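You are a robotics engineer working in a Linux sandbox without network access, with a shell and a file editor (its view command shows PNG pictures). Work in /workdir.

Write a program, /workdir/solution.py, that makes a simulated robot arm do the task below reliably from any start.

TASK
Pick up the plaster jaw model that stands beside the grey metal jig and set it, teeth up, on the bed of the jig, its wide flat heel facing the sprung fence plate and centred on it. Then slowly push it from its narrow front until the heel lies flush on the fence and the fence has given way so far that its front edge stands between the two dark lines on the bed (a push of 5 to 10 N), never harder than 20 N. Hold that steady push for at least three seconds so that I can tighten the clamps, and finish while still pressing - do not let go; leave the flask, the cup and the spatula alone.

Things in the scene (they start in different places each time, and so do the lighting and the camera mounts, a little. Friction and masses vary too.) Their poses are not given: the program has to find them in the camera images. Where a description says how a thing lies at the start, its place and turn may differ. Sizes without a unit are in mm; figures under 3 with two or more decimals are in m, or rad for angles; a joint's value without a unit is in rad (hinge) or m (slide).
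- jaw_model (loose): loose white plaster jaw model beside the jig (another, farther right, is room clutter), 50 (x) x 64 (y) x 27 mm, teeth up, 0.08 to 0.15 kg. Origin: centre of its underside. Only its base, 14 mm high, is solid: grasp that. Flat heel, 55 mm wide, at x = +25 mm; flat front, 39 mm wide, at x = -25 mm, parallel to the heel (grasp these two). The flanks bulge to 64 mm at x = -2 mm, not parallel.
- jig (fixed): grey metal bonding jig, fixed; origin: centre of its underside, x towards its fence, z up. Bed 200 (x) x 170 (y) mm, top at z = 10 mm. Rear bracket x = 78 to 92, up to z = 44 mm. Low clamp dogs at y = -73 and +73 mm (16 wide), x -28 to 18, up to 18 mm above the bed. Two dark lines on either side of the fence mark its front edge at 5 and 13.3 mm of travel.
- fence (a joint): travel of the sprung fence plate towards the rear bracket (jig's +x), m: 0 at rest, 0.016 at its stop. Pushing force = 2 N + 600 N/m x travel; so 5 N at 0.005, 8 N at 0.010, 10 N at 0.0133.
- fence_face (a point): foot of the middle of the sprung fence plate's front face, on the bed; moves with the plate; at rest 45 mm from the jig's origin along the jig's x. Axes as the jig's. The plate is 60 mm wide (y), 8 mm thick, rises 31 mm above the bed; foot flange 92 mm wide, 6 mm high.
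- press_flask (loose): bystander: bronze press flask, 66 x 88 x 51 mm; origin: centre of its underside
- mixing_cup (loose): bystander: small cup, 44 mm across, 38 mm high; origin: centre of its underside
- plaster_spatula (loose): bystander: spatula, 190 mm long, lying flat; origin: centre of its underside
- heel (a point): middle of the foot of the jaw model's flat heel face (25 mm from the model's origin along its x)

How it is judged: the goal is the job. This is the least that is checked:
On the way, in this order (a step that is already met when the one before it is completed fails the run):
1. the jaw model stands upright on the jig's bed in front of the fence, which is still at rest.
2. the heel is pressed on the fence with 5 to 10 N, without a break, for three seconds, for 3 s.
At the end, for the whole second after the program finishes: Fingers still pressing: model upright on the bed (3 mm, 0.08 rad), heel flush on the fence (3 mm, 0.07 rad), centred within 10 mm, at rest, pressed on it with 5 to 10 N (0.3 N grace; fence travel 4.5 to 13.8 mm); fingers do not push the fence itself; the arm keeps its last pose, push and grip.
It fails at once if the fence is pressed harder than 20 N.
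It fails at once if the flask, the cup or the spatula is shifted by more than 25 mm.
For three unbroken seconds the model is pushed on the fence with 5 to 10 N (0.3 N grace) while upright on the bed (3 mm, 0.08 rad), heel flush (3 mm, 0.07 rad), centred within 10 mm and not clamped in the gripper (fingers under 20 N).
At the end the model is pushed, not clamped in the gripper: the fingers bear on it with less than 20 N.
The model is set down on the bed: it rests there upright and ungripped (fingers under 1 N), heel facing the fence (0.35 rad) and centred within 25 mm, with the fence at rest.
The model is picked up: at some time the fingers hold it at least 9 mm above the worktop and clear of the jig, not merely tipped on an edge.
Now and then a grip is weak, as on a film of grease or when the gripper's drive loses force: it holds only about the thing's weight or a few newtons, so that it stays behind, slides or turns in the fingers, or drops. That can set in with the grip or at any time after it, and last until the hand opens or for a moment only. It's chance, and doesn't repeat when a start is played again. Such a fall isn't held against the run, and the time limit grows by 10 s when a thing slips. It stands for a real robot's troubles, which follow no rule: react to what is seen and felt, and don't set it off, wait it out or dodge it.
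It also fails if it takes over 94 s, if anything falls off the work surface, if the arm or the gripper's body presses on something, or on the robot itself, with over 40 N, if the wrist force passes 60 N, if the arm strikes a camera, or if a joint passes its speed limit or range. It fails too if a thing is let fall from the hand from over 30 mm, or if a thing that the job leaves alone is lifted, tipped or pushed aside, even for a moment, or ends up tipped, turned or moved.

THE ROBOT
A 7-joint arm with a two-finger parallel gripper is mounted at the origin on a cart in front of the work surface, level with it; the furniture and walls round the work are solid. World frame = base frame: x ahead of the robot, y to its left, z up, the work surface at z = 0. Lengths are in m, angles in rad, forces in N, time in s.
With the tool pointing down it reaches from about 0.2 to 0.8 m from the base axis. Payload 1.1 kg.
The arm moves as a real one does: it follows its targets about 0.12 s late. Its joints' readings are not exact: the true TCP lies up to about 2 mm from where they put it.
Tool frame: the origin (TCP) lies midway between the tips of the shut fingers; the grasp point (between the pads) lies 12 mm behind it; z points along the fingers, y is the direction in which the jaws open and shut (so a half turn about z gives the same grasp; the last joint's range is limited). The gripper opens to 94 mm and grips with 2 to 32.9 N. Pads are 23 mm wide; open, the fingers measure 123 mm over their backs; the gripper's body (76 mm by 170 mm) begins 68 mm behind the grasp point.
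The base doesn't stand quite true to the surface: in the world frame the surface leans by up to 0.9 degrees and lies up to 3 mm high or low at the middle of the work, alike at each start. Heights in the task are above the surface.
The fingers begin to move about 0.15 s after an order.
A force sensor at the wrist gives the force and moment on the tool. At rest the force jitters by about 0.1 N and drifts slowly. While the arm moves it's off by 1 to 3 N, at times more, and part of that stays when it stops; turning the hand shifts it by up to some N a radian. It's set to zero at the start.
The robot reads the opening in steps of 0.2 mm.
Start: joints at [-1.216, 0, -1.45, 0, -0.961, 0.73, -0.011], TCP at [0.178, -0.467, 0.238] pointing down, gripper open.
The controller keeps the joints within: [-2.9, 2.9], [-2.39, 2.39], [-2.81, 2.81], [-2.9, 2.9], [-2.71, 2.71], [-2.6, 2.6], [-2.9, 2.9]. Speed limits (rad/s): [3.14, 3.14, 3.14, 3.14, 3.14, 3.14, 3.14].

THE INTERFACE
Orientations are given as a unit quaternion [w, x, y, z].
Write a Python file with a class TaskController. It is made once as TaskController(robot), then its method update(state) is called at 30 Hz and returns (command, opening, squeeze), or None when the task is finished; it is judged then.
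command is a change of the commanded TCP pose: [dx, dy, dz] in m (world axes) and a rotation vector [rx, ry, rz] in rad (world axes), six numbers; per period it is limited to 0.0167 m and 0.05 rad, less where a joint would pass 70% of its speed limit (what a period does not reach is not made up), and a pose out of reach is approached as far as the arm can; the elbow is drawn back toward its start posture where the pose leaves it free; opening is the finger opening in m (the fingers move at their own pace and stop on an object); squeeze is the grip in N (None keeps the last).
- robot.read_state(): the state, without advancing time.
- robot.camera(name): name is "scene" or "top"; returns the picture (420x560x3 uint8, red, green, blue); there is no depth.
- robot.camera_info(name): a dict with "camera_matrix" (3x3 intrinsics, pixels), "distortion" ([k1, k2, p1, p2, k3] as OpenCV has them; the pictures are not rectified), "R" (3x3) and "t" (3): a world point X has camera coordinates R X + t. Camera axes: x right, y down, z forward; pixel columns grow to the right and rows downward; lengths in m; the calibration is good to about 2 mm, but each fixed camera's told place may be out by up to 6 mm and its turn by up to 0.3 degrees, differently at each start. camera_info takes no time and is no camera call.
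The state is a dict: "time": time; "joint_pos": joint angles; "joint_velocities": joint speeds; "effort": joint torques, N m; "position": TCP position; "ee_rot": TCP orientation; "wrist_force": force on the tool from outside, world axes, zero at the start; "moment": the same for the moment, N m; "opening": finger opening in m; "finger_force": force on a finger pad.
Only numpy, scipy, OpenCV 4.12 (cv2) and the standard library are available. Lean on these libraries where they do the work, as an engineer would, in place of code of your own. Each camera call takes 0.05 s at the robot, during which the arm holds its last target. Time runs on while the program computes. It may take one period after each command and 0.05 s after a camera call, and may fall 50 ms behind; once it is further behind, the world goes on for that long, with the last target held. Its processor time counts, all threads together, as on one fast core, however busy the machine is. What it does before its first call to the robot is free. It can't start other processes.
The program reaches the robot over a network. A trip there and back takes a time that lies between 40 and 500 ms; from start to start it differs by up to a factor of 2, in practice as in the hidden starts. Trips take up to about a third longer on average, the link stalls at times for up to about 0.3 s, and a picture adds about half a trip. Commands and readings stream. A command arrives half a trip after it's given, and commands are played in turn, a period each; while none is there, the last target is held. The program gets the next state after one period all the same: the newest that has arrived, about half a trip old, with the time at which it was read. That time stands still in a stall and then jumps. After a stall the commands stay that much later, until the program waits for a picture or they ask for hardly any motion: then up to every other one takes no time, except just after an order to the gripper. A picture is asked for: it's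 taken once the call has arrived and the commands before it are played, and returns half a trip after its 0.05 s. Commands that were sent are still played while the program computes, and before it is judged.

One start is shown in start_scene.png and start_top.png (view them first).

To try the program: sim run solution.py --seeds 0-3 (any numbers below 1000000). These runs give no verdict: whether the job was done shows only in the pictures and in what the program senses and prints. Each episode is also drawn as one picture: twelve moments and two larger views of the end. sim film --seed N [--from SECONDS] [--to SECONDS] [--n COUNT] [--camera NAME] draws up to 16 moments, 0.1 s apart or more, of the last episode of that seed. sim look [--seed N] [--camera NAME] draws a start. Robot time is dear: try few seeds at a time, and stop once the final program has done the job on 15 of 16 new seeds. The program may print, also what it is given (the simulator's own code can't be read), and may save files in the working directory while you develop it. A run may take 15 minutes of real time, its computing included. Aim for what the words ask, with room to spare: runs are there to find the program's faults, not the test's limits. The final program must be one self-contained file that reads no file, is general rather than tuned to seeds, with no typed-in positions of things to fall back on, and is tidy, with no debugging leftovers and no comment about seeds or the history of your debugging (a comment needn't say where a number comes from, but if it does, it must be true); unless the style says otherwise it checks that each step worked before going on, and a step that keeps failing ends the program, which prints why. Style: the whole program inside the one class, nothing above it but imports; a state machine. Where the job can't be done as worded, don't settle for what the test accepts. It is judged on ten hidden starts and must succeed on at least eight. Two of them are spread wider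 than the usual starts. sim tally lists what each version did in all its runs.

View /workdir/start_scene.png

View /workdir/start_top.png

```bash
cd /workdir; ls -la; sim --help; sim run --help; sim look --help; sim film --help; nproc; python3 -c "import cv2,scipy,sys;print(cv2.__version__,scipy.__version__,sys.version)"
```

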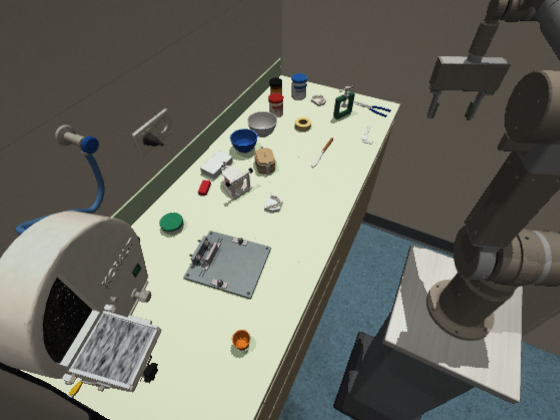

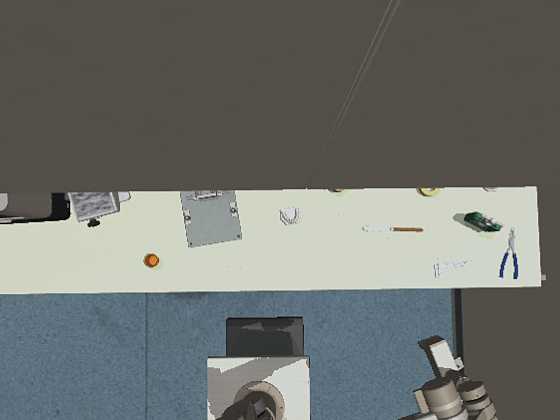

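```text
total 620
drwxr-xr-x  3 agent agent   4096 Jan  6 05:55 .
drwxr-xr-x 23 root  root    4096 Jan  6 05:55 ..
drwxr-xr-x  2 agent agent   4096 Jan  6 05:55 pics
-rw-r--r--  1 agent agent 335771 Jan  1  1970 start_scene.png
-rw-r--r--  1 agent agent 283062 Jan  1  1970 start_top.png
usage: sim [-h] {run,look,film,tally} ...

positional arguments:
  {run,look,film,tally}

options:
  -h, --help            show this help message and exit
usage: sim run [-h] [--seeds SEEDS] [--film] program

positional arguments:
  program

options:
  -h, --help     show this help message and exit
  --seeds SEEDS
  --film
usage: sim look [-h] [--seed SEED] [--camera CAMERA]

options:
  -h, --help       show this help message and exit
  --seed SEED
  --camera CAMERA
usage: sim film [-h] [--seed SEED] [--from START] [--to STOP] [--n N]
                [--camera CAMERA]

options:
  -h, --help       show this help message and exit
  --seed SEED
  --from START
  --to STOP
  --n N
  --camera CAMERA
4
4.12.0 1.16.1 3.13.15 (main, Aug  5 2026, 12:25:43) [GCC 15.3.0]
```

```bash
cd /workdir; for s in 0 1 2 3 4 5; do sim look --seed $s; done; ls -la pics; python3 -c "
import cv2
a=cv2.imread('start_scene.png')[160:320,160:320];b=cv2.imread('start_top.png')[170:270,160:320]
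cv2.imwrite('pics/z.png',cv2.vconcat([cv2.resize(a,None,fx=6,fy=6,interpolation=cv2.INTER_CUBIC),cv2.resize(b,None,fx=6,fy=6,interpolation=cv2.INTER_CUBIC)]))"
```

View /workdir/pics/z.png

```text
picture: /workdir/pics/look_1.png
picture: /workdir/pics/look_2.png
picture: /workdir/pics/look_3.png
picture: /workdir/pics/look_4.png
picture: /workdir/pics/look_5.png
picture: /workdir/pics/look_6.png
total 1952
drwxr-xr-x 2 agent agent   4096 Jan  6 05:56 .
drwxr-xr-x 3 agent agent   4096 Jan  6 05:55 ..
-rw-r--r-- 1 agent agent 325555 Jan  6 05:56 look_1.png
-rw-r--r-- 1 agent agent 329378 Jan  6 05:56 look_2.png
-rw-r--r-- 1 agent agent 335632 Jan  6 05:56 look_3.png
-rw-r--r-- 1 agent agent 331359 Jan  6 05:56 look_4.png
-rw-r--r-- 1 agent agent 331500 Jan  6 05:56 look_5.png
-rw-r--r-- 1 agent agent 329628 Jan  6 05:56 look_6.png
```

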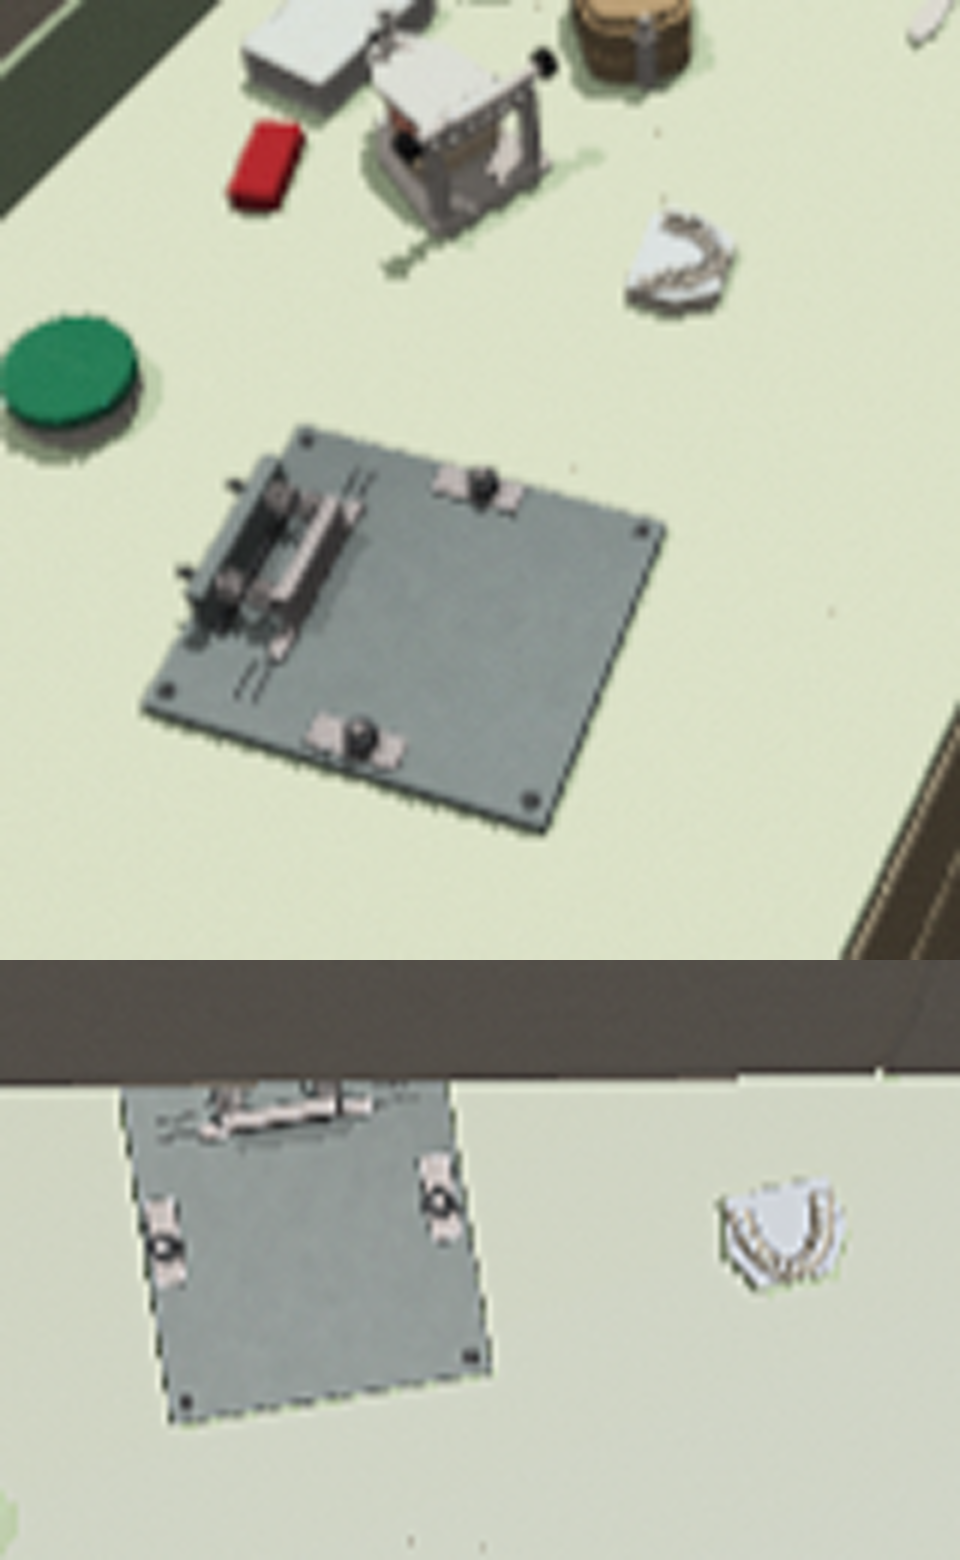

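```bash
cd /workdir; mkdir -p data; cat > cap.py <<'E'
import numpy as np, pickle, os, time
class TaskController:
    def __init__(s, robot):
        s.r=robot
        d={}
        print(robot.read_state())
        for n in ('scene','top'):
            d[n]=[robot.camera(n) for _ in range(2)]; d[n+'_info']=robot.camera_info(n); print(d[n+'_info'], robot.read_state()['time'])
        pickle.dump(d,open('/workdir/data/cap_%d.pkl'%len(os.listdir('/workdir/data')),'wb'))
    def update(s,st): return None
E
sim run cap.py --seeds 0-1; ls data pics; python3 -c "
import cv2
im=[cv2.imread('pics/look_%d.png'%i) for i in range(1,7)];print(im[0].shape)
cv2.imwrite('pics/z.png',cv2.vconcat([cv2.hconcat(im[:3]),cv2.hconcat(im[3:])]))"
```

View /workdir/pics/z.png

```text
seed 0: ran (2.58 s)
  peaks (forces smoothed over 0.04 s; joint_speed as a share of its limit): {'wrist_N': 0.02, 'joint_speed': 0.0}
  printed:
    {'time': 0.0, 'joint_pos': array([-1.21651157e+00,  9.78170757e-04, -1.45150836e+00,  1.02309517e-04,
           -9.61322436e-01,  7.29565072e-01, -1.04756860e-02]), 'joint_velocities': array([-1.47297149e-03, -6.87195134e-04, -1.17438088e-03,  4.22172835e-05,
            3.90831731e-04,  2.61310790e-03,  6.29840977e-04]), 'effort': array([-3.92228806e-02, -2.06038404e+01,  1.57918951e+01, -4.71335885e-01,
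            1.33333819e+00,  2.84344037e-03,  8.59059896e-03]), 'position': array([ 0.17827017, -0.46667319,  0.23768202]), 'ee_rot': array([-6.99024809e-04,  5.67125475e-01,  8.23630924e-01,  5.54325457e-04]), 'wrist_force': array([0., 0., 0.]), 'moment': array([-0.00250296, -0.00161901, -0.00376485]), 'finger_force': 0.0, 'opening': 0.093884}
    {'camera_matrix': array([[328.14167752,   0.        , 276.73842933],
           [  0.        , 328.14167752, 209.08703887],
           [  0.        ,   0.        ,   1.        ]]), 'distortion': array([0.00220157, 0.        , 0.        , 0.        , 0.        ]), 'R': array([[-0.91092124, -0.41215652, -0.01869474],
           [-0.3002325 ,  0.69327115, -0.65516071],
           [ 0.28298928, -0.59118704, -0.7552582 ]]), 't': array([0.47312023, 0.24677611, 0.84400959])} 0.55
    {'camera_matrix': array([[517.94192839,   0.        , 281.450607  ],
           [  0.        , 517.94192839, 212.95466819],
           [  0.        ,   0.        ,   1.        ]]), 'distortion': array([-0.01244191,  0.        ,  0.        ,  0.        ,  0.        ]), 'R': array([[ 0.00266597, -0.99997172,  0.00703275],
           [-0.99806579, -0.00309756, -0.06208937],
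           [ 0.0621094 , -0.00685362, -0.99804582]]), 't': array([-0.04870486,  0.58771733,  1.58637976])} 1.1917
seed 1: ran (2.43 s)
  peaks (forces smoothed over 0.04 s; joint_speed as a share of its limit): {'wrist_N': 0.02, 'joint_speed': 0.0}
  printed:
    {'time': 0.0, 'joint_pos': array([-1.21649586e+00,  9.92564878e-04, -1.45153026e+00,  8.66755482e-05,
           -9.61317999e-01,  7.29606616e-01, -1.05067307e-02]), 'joint_velocities': array([-1.22981349e-03, -6.96608613e-05,  1.99808757e-03,  1.48072812e-03,
            5.99560202e-04,  1.35092802e-03,  1.10623183e-03]), 'effort': array([-3.79763606e-02, -2.05945651e+01,  1.57963541e+01, -4.60294687e-01,
            1.34160051e+00,  6.40580241e-03,  8.44537283e-03]), 'position': array([ 0.17826532, -0.46665535,  0.23766436]), 'ee_rot': array([-7.33498588e-04,  5.67106969e-01,  8.23643626e-01,  5.69115674e-04]), 'wrist_force': array([0., 0., 0.]), 'moment': array([ 0.00371519, -0.00850019,  0.00251487]), 'finger_force': 0.0, 'opening': 0.093884}
    {'camera_matrix': array([[328.14167752,   0.        , 276.73842933],
           [  0.        , 328.14167752, 209.08703887],
           [  0.        ,   0.        ,   1.        ]]), 'distortion': array([0.00220157, 0.        , 0.        , 0.        , 0.        ]), 'R': array([[-0.88401587, -0.46741663, -0.00613494],
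           [-0.35047529,  0.67141735, -0.65296693],
           [ 0.30932671, -0.57508298, -0.75736157]]), 't': array([0.5076036 , 0.26484604, 0.83786941])} 0.475
    {'camera_matrix': array([[517.94192839,   0.        , 281.450607  ],
           [  0.        , 517.94192839, 212.95466819],
           [  0.        ,   0.        ,   1.        ]]), 'distortion': array([-0.01244191,  0.        ,  0.        ,  0.        ,  0.        ]), 'R': array([[-0.01934993, -0.99976465,  0.00980911],
           [-0.9989471 ,  0.01892407, -0.041792  ],
           [ 0.04159654, -0.01060745, -0.99907818]]), 't': array([-0.05312196,  0.55587548,  1.5934068 ])} 1.0333
2 run
data:
cap_0.pkl
cap_1.pkl

pics:
look_1.png
look_2.png
look_3.png
look_4.png
look_5.png
look_6.png
z.png
(420, 560, 3)
```

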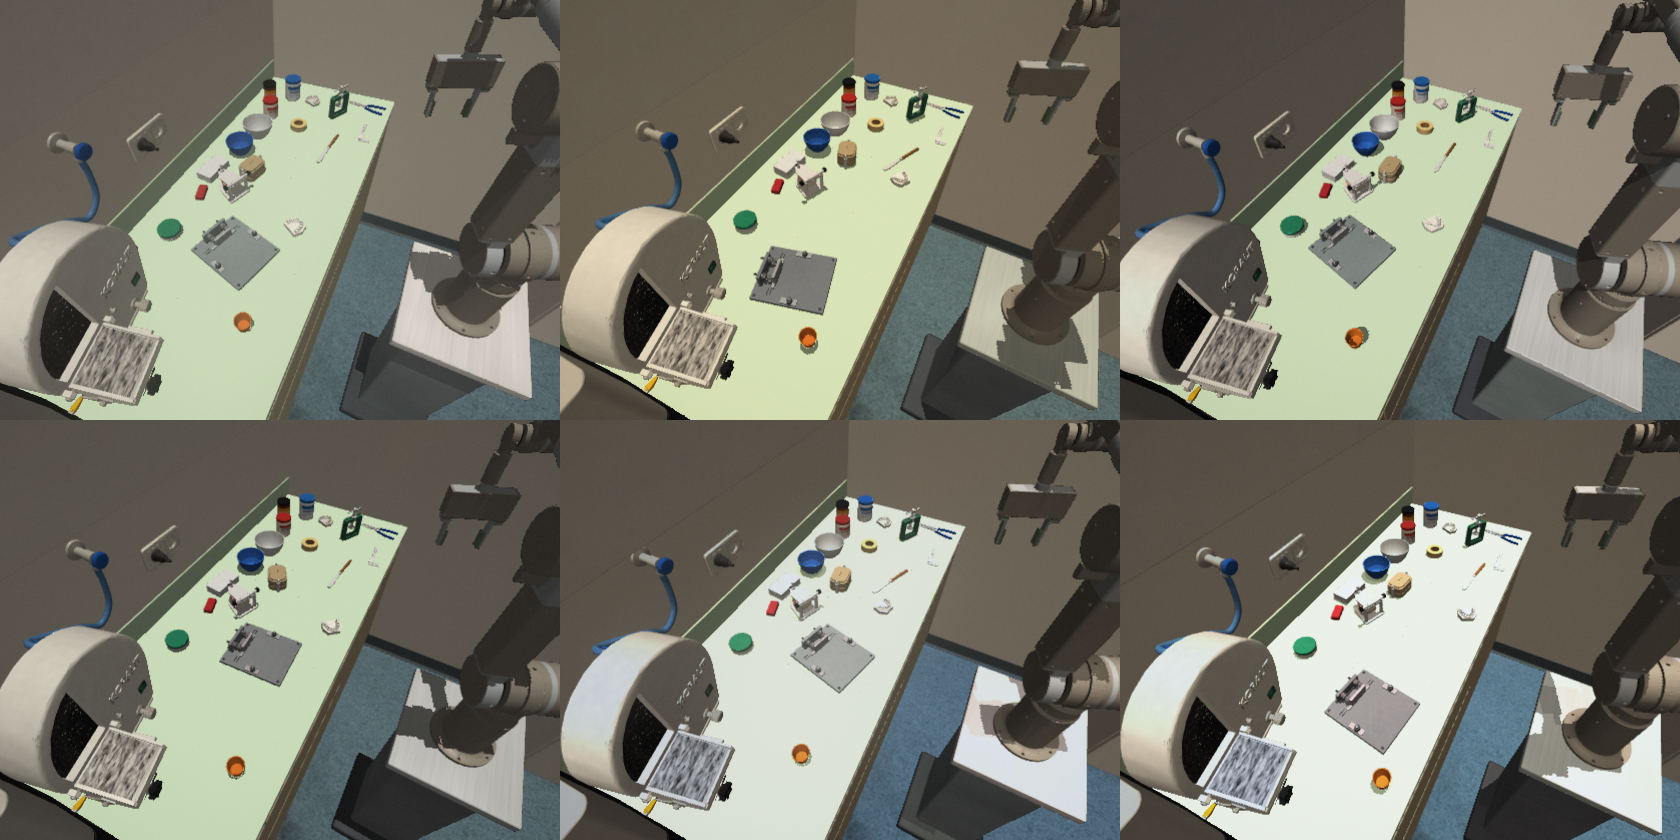

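```bash
cd /workdir; sed -i 's/for _ in range(2)/for _ in range(1)/; s/; print(d.*//; /print(robot.read/d' cap.py; for s in $(seq 2 19); do sim run cap.py --seeds $s | head -1; done; cat > common.py <<'E'
import pickle,cv2,numpy as np
def load(i): return pickle.load(open(f'/workdir/data/cap_{i}.pkl','rb'))
def proj(info,P):
    R=info['R'];return cv2.projectPoints(np.asarray(P,float).reshape(-1,3),cv2.Rodrigues(R)[0],info['t'],info['camera_matrix'],info['distortion'])[0].reshape(-1,2)
def ortho(img,info,z,x0,x1,y0,y1,res):
    xs=np.arange(x1,x0,-res);ys=np.arange(y1,y0,-res)
    X,Y=np.meshgrid(xs,ys,indexing='ij')
    uv=proj(info,np.stack([X,Y,X*0+z],-1)).reshape(*X.shape,2).astype(np.float32)
    return cv2.remap(img,uv[...,0],uv[...,1],cv2.INTER_CUBIC)
def grid(l,n):
    while len(l)%n: l.append(l[0]*0)
    return cv2.vconcat([cv2.hconcat(l[i:i+n]) for i in range(0,len(l),n)])
def save(n,im): cv2.imwrite('/workdir/pics/'+n,im[...,::-1])
E
python3 -c "
from common import *
for c in ('top','scene'):
  save(c+'.png',grid([ortho(load(i)[c][0],load(i)[c+'_info'],0.01,0.25,0.8,-0.5,0.45,0.002) for i in range(20)],4))
for i in range(4):
  for c in ('top','scene'):
    f=load(i)[c+'_info'];print(c,-f['R'].T@f['t'])
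"
```

View /workdir/pics/top.png

View /workdir/pics/scene.png

```text
seed 2: ran (2.08 s)
seed 3: ran (1.91 s)
seed 4: ran (2.18 s)
seed 5: ran (2.21 s)
seed 6: ran (1.87 s)
seed 7: ran (2.18 s)
seed 8: ran (2.02 s)
seed 9: ran (1.92 s)
seed 10: ran (2.23 s)
seed 11: ran (2.06 s)
seed 12: ran (2.22 s)
seed 13: ran (1.88 s)
seed 14: ran (1.88 s)
seed 15: ran (2.0 s)
seed 16: ran (1.88 s)
seed 17: ran (1.9 s)
seed 18: ran (1.92 s)
seed 19: ran (2.23 s)
top [ 0.48818131 -0.03601054  1.62011321]
scene [0.26621981 0.52288436 0.80796804]
top [ 0.48798209 -0.04672689  1.61569019]
scene [0.28237624 0.54128458 0.81061992]
top [ 0.47409496 -0.0540846   1.64452608]
scene [0.26150755 0.52263401 0.81653595]
top [ 0.48937305 -0.05453986  1.63952968]
scene [0.27103707 0.53433475 0.82078495]
```

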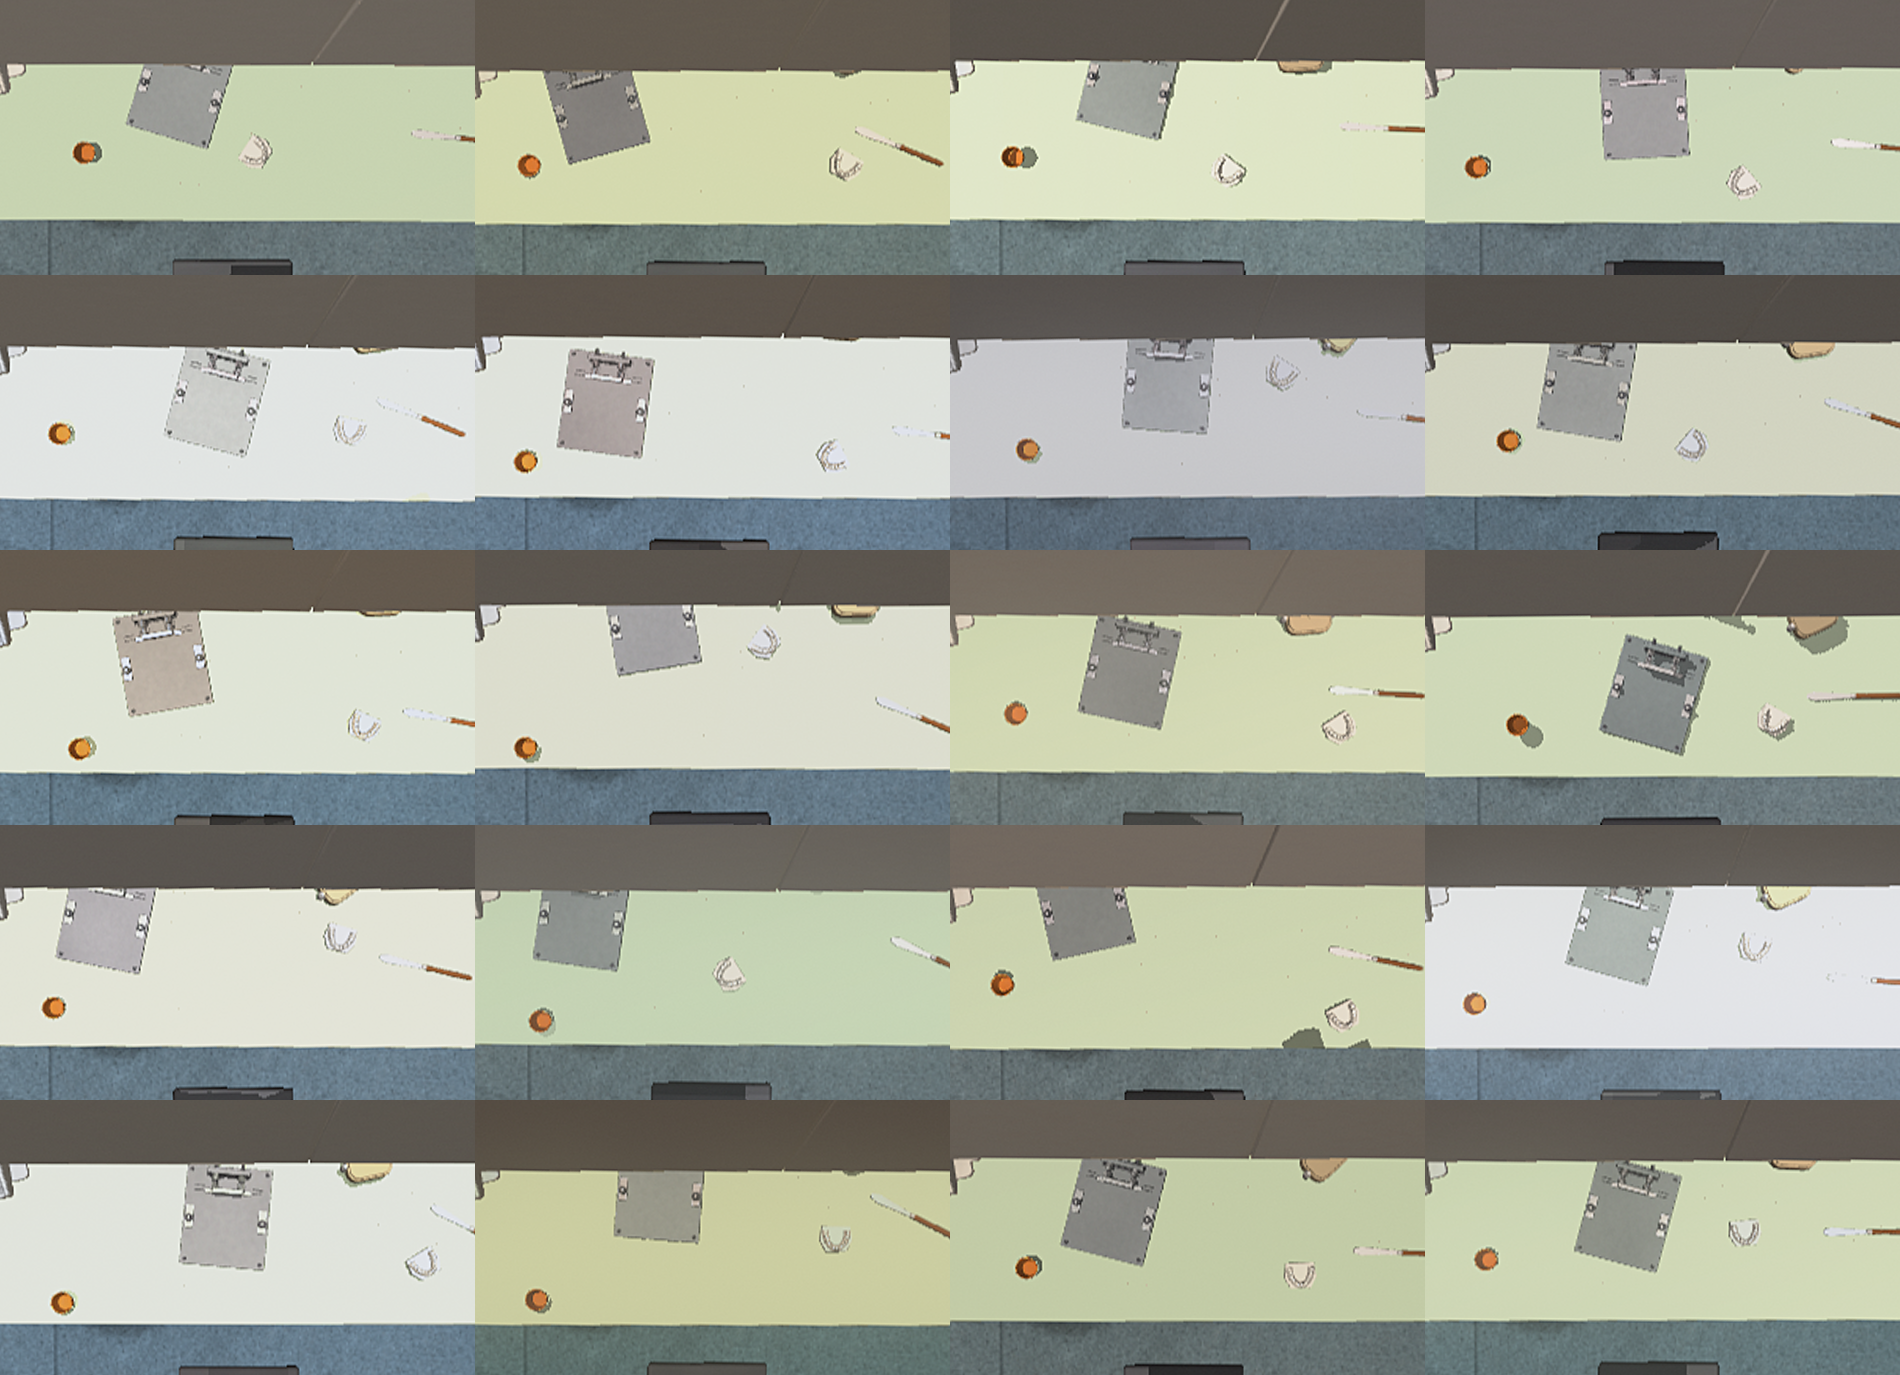

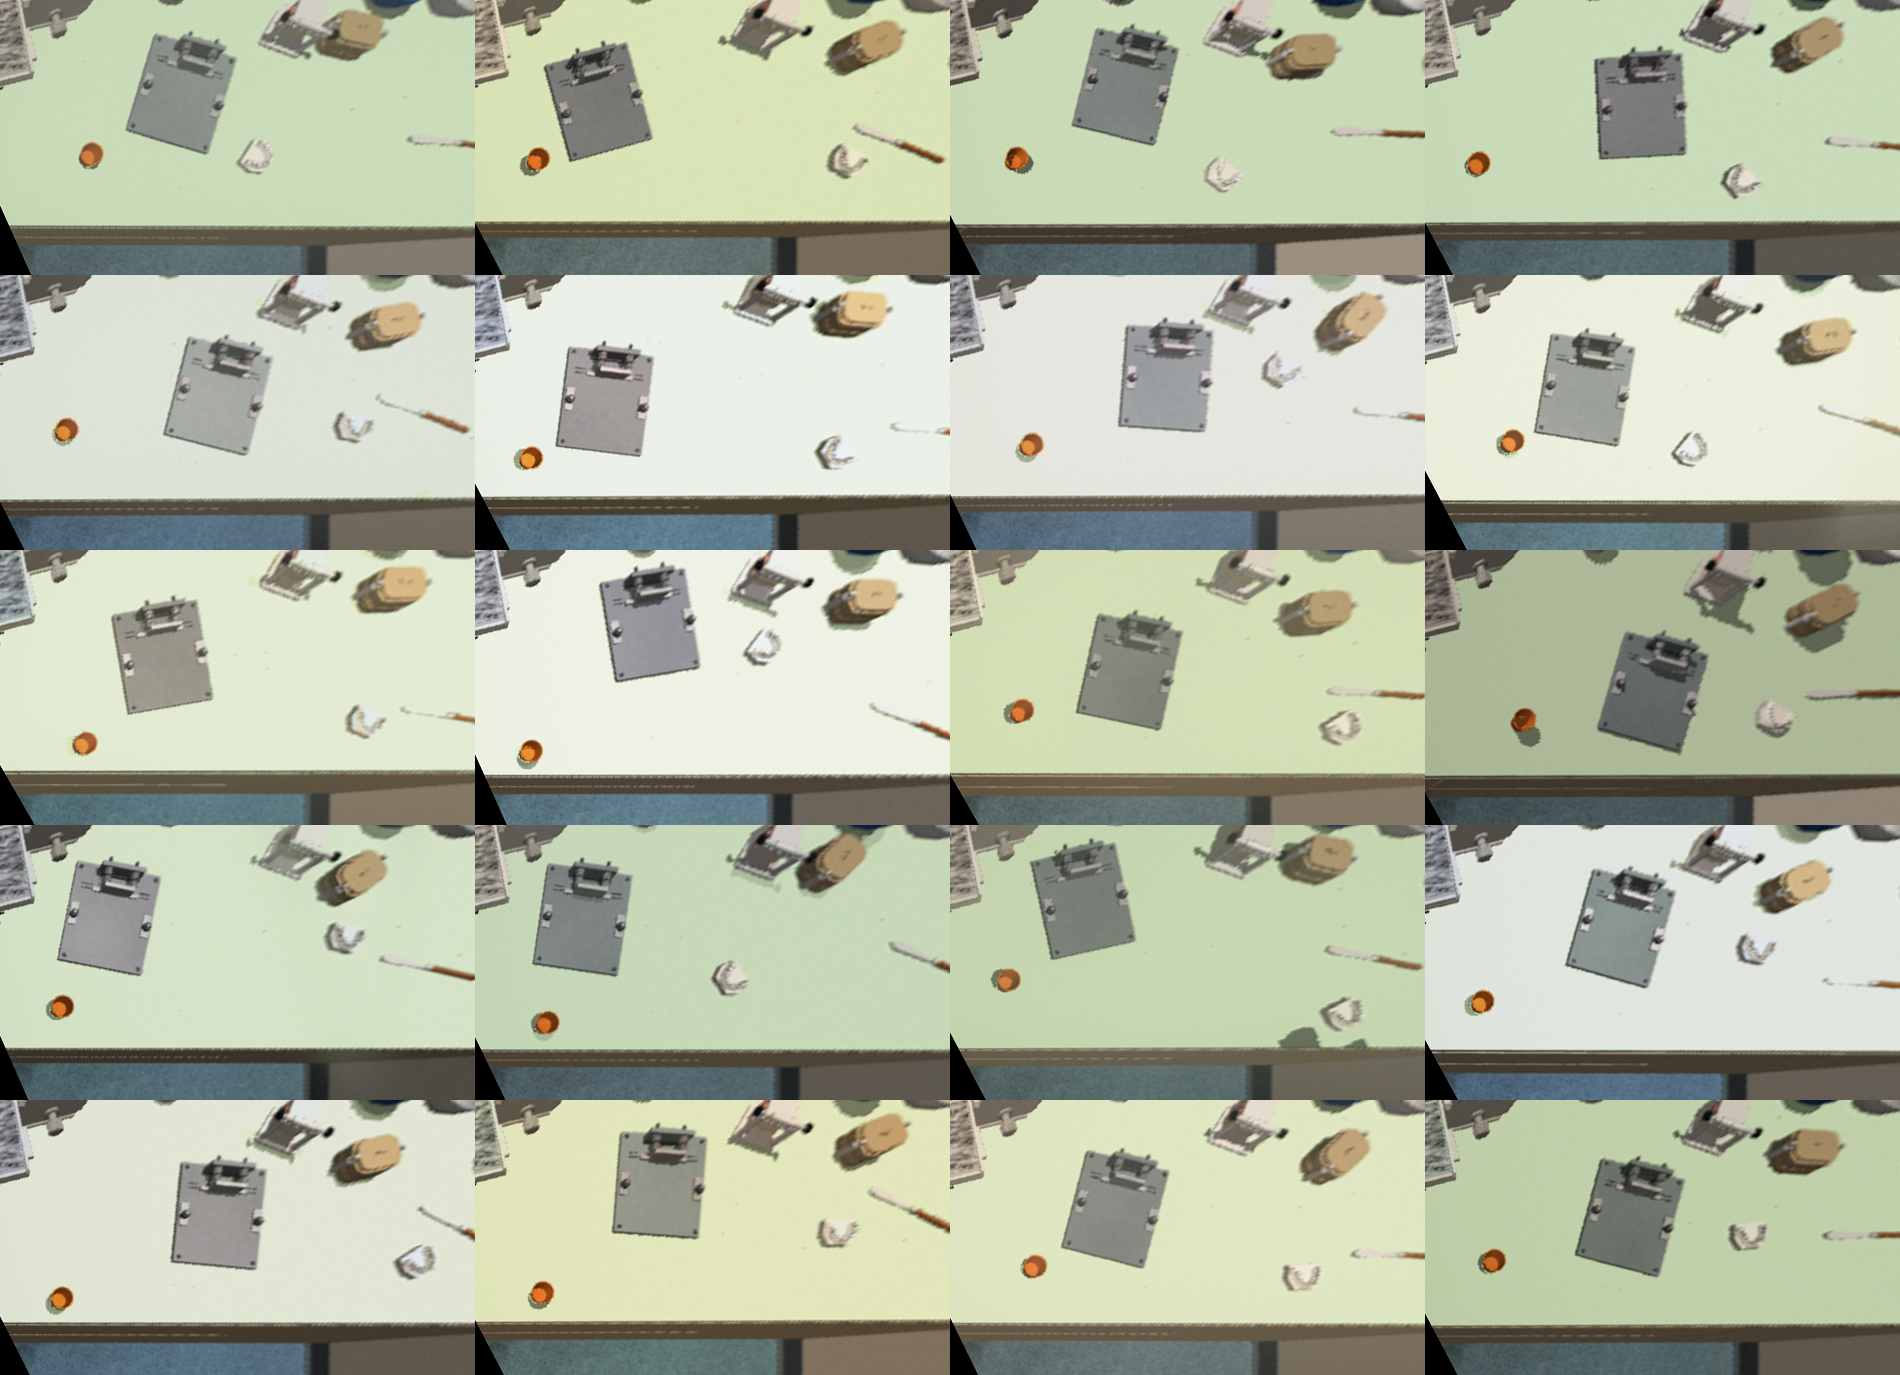

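```bash
cd /workdir; cat > m.py <<'E'
from common import *
px=[(256,151),(845,164),(1229,171),(1743,183),(350,430),(832,456),(1282,372),(1691,444),(363,724),(763,642),(1338,726),(1773,720),(340,937),(729,974),(1341,1015),(1754,946),(422,1263),(835,1238),(1299,1274),(1744,1231)]
M=[(0.8-(v%275)*.002,0.45-(u%475)*.002) for u,v in px]
if __name__=='__main__':
  for c in ('top','scene'):
    l=[]
    for i,(x,y) in enumerate(M):
        d=load(i);u,v=proj(d[c+'_info'],[x,y,.01])[0].round().astype(int)
        l.append(cv2.resize(d[c][0][v-17:v+17,u-17:u+17],None,fx=10,fy=10,interpolation=cv2.INTER_NEAREST))
    save(c+'.png',grid(l,5))
E
python3 m.py; python3 -c "
from common import *
d=load(0)
a=d['scene'][0].astype(float);print((a-d['scene'][1]).std()/1.41,(d['top'][0].astype(float)-d['top'][1]).std()/1.41)
save('z.png',cv2.resize(np.clip((a-40)*3,0,255).astype('u1'),None,fx=2,fy=2))"
```

View /workdir/pics/top.png

View /workdir/pics/scene.png

View /workdir/pics/z.png

```text
1.0929875650700893 0.7400295820584007
```

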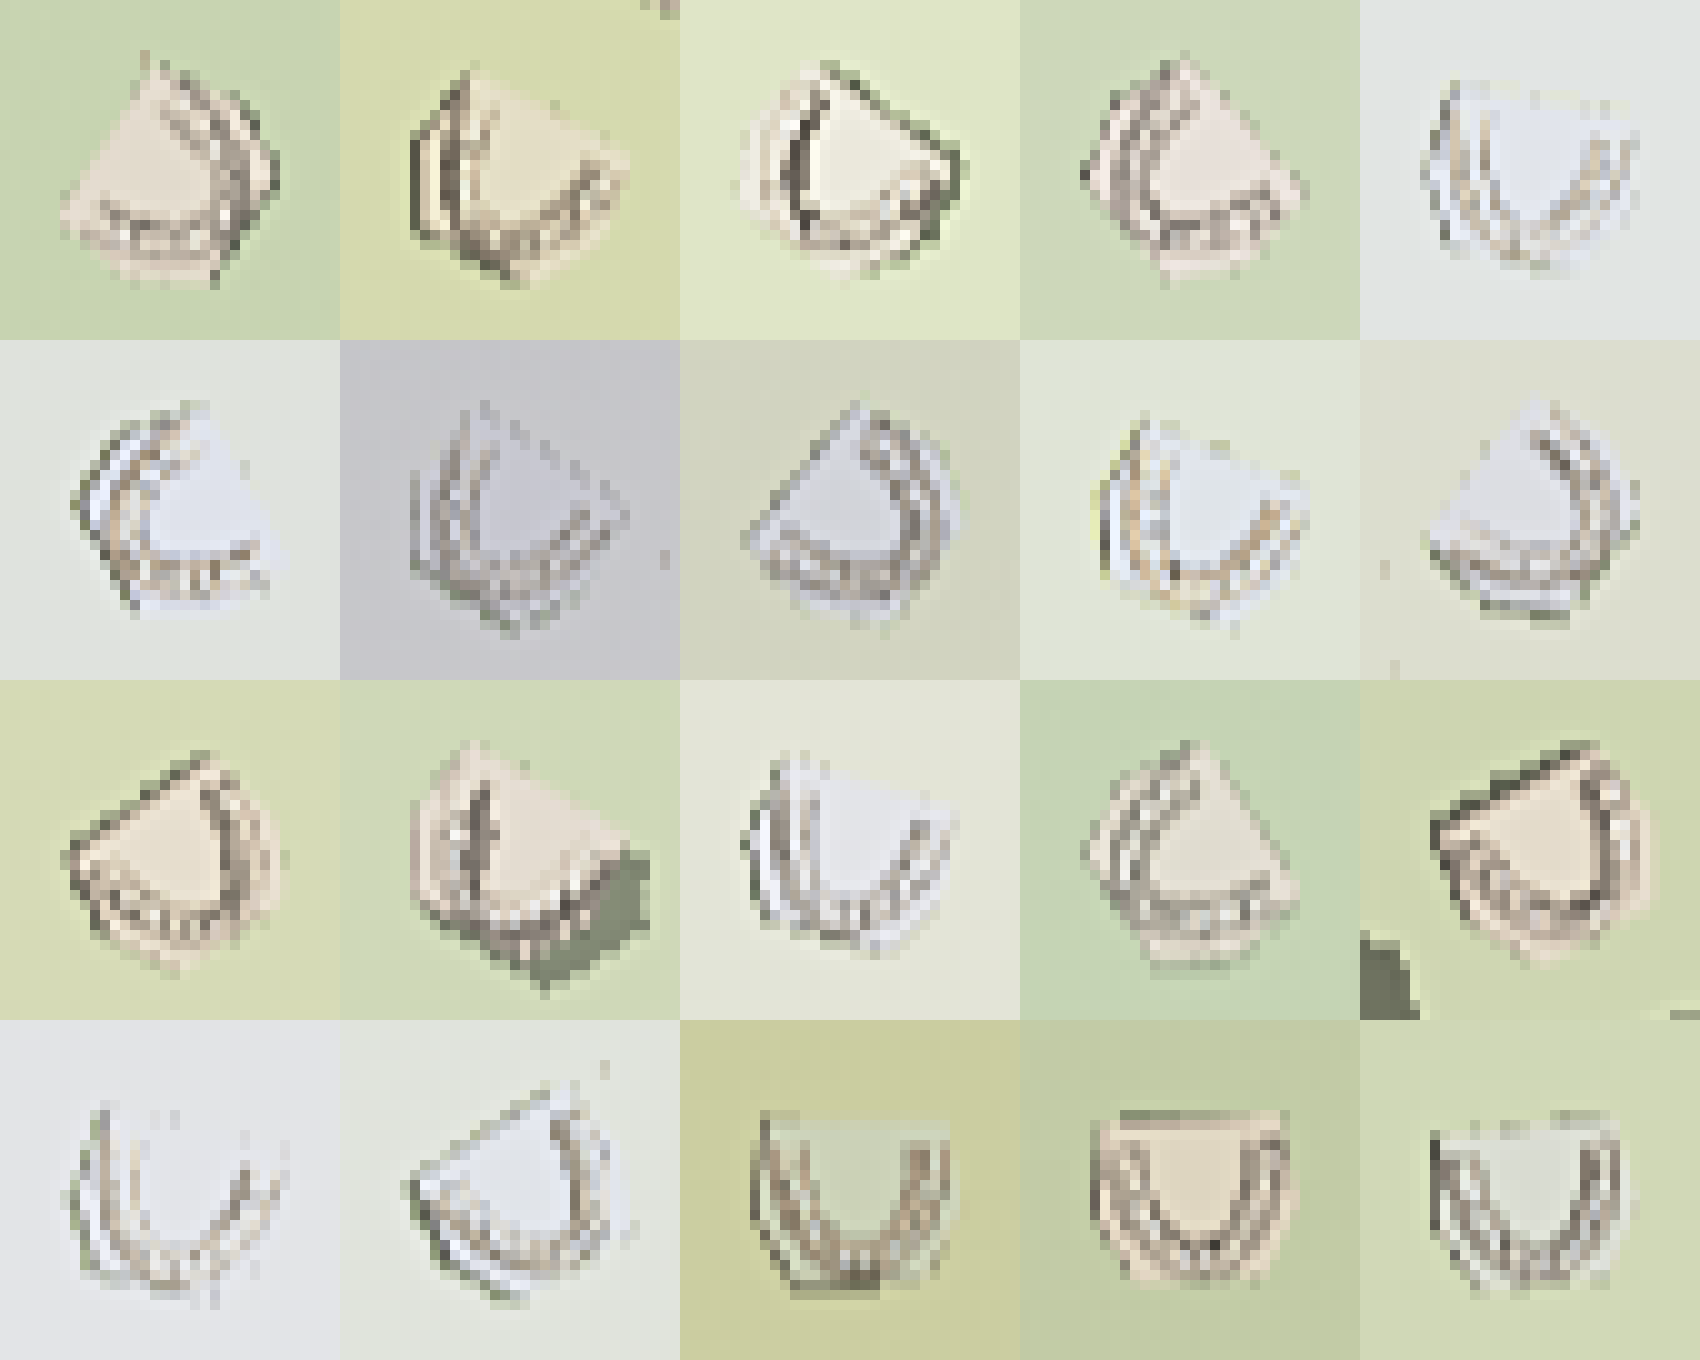

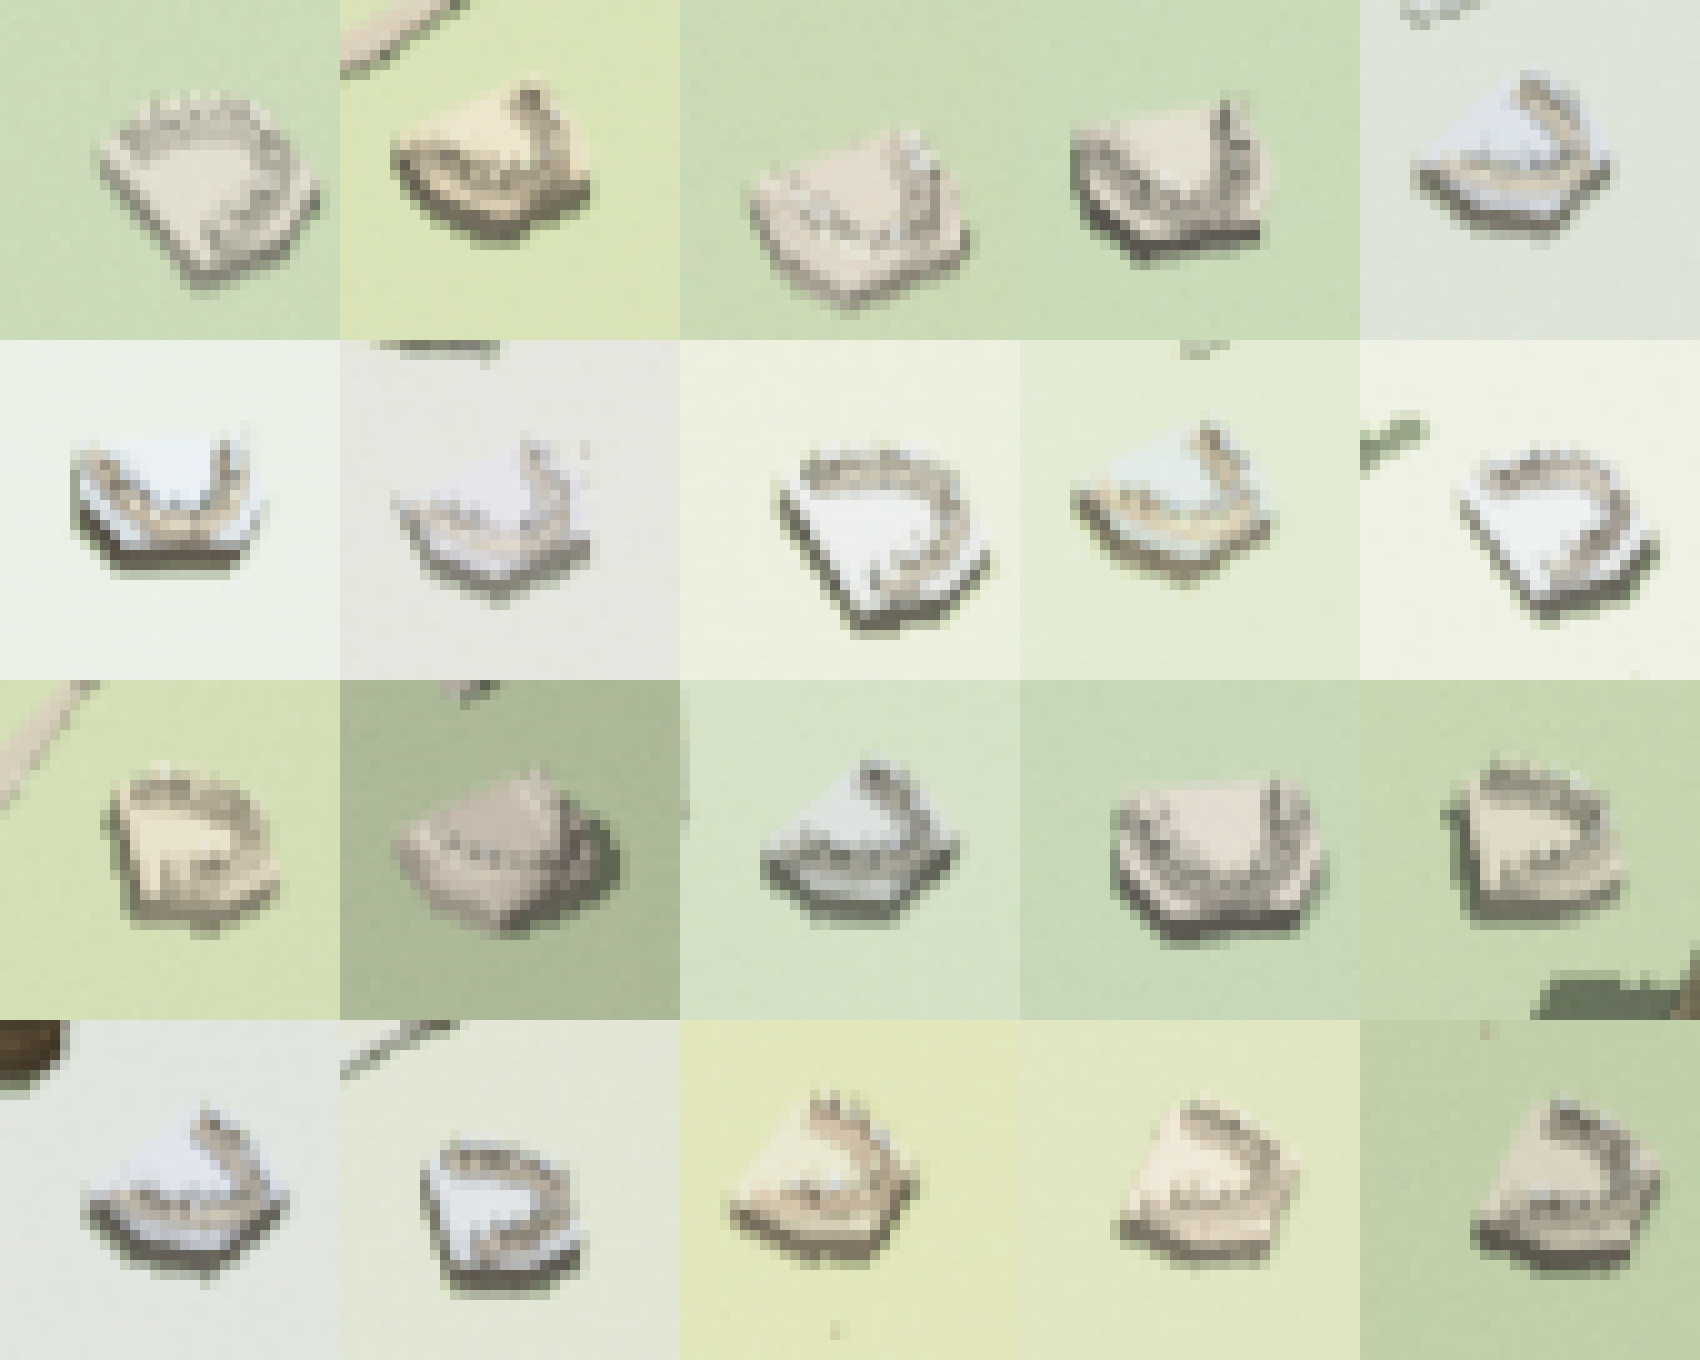

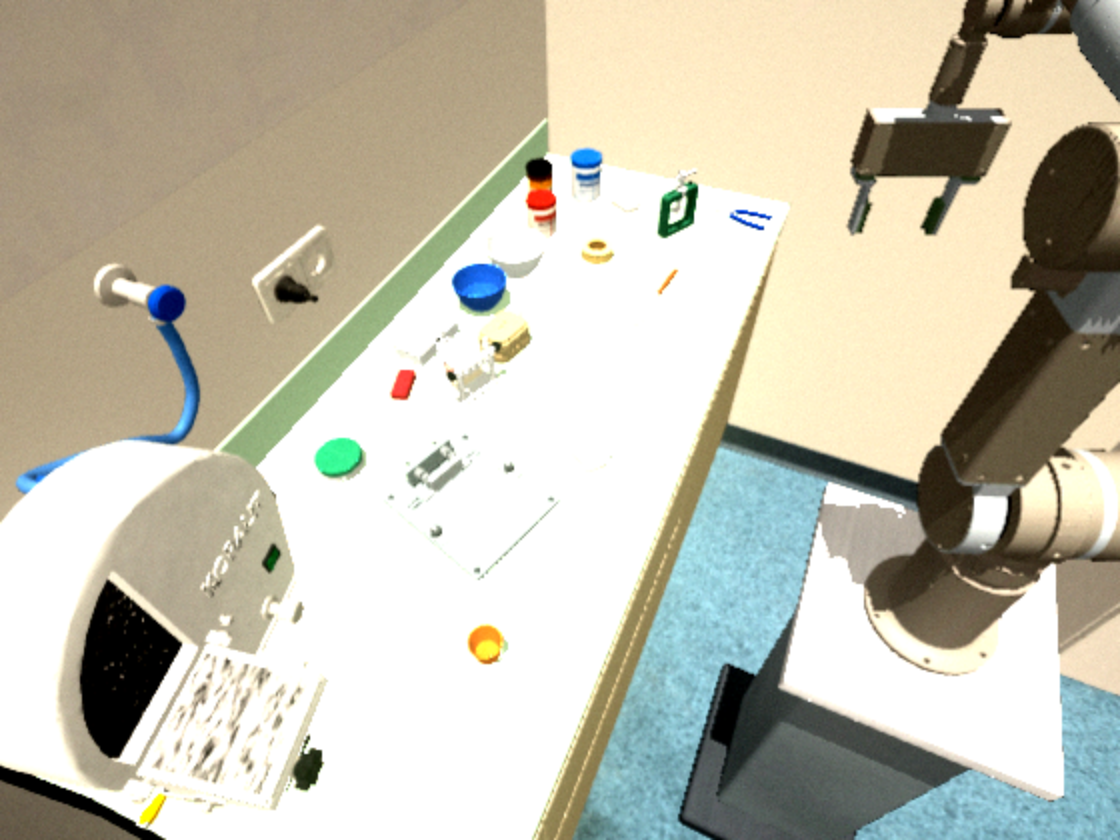

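```bash
cd /workdir; cat > j.py <<'E'
from common import *
def ray(info,u,v):
    d=info['R'].T@np.r_[cv2.undistortPoints(np.array([[[u,v]]],float),info['camera_matrix'],info['distortion']).ravel(),1];return -info['R'].T@info['t'],d
d=load(0)
c,a=ray(d['top_info'],200,0);
col=d['top'][0][:,200].mean(1);v=np.argmax(col>150);c,a=ray(d['top_info'],200,v);_,b=ray(d['top_info'],400,np.argmax(d['top'][0][:,400].mean(1)>150));n=np.cross(a,b)
for u,v in((0,145),(222,0)):
    o,r=ray(d['scene_info'],u,v);print('cabinet edge',o+r*((c-o)@n)/(r@n))
o,r=ray(d['scene_info'],313,100);print('clutter',o-r*o[2]/r[2])
l=[]
for i,(x,y) in ((5,(0.543,0.19)),(11,(0.51,-0.01)),(8,(0.575,0.125))):
    d=load(i)
    for c in('top','scene'): l.append(ortho(d[c][0],d[c+'_info'],0.01,x-.13,x+.13,y-.12,y+.12,0.0004)[:650,:600])
save('z.png',grid(l[0::2]+l[1::2],3))
E
python3 j.py
```

View /workdir/pics/z.png

```text
cabinet edge [0.60404789 0.40727523 0.62152215]
cabinet edge [0.60059293 0.00800103 0.62896394]
clutter [ 0.68869012 -0.77555185  0.        ]
```

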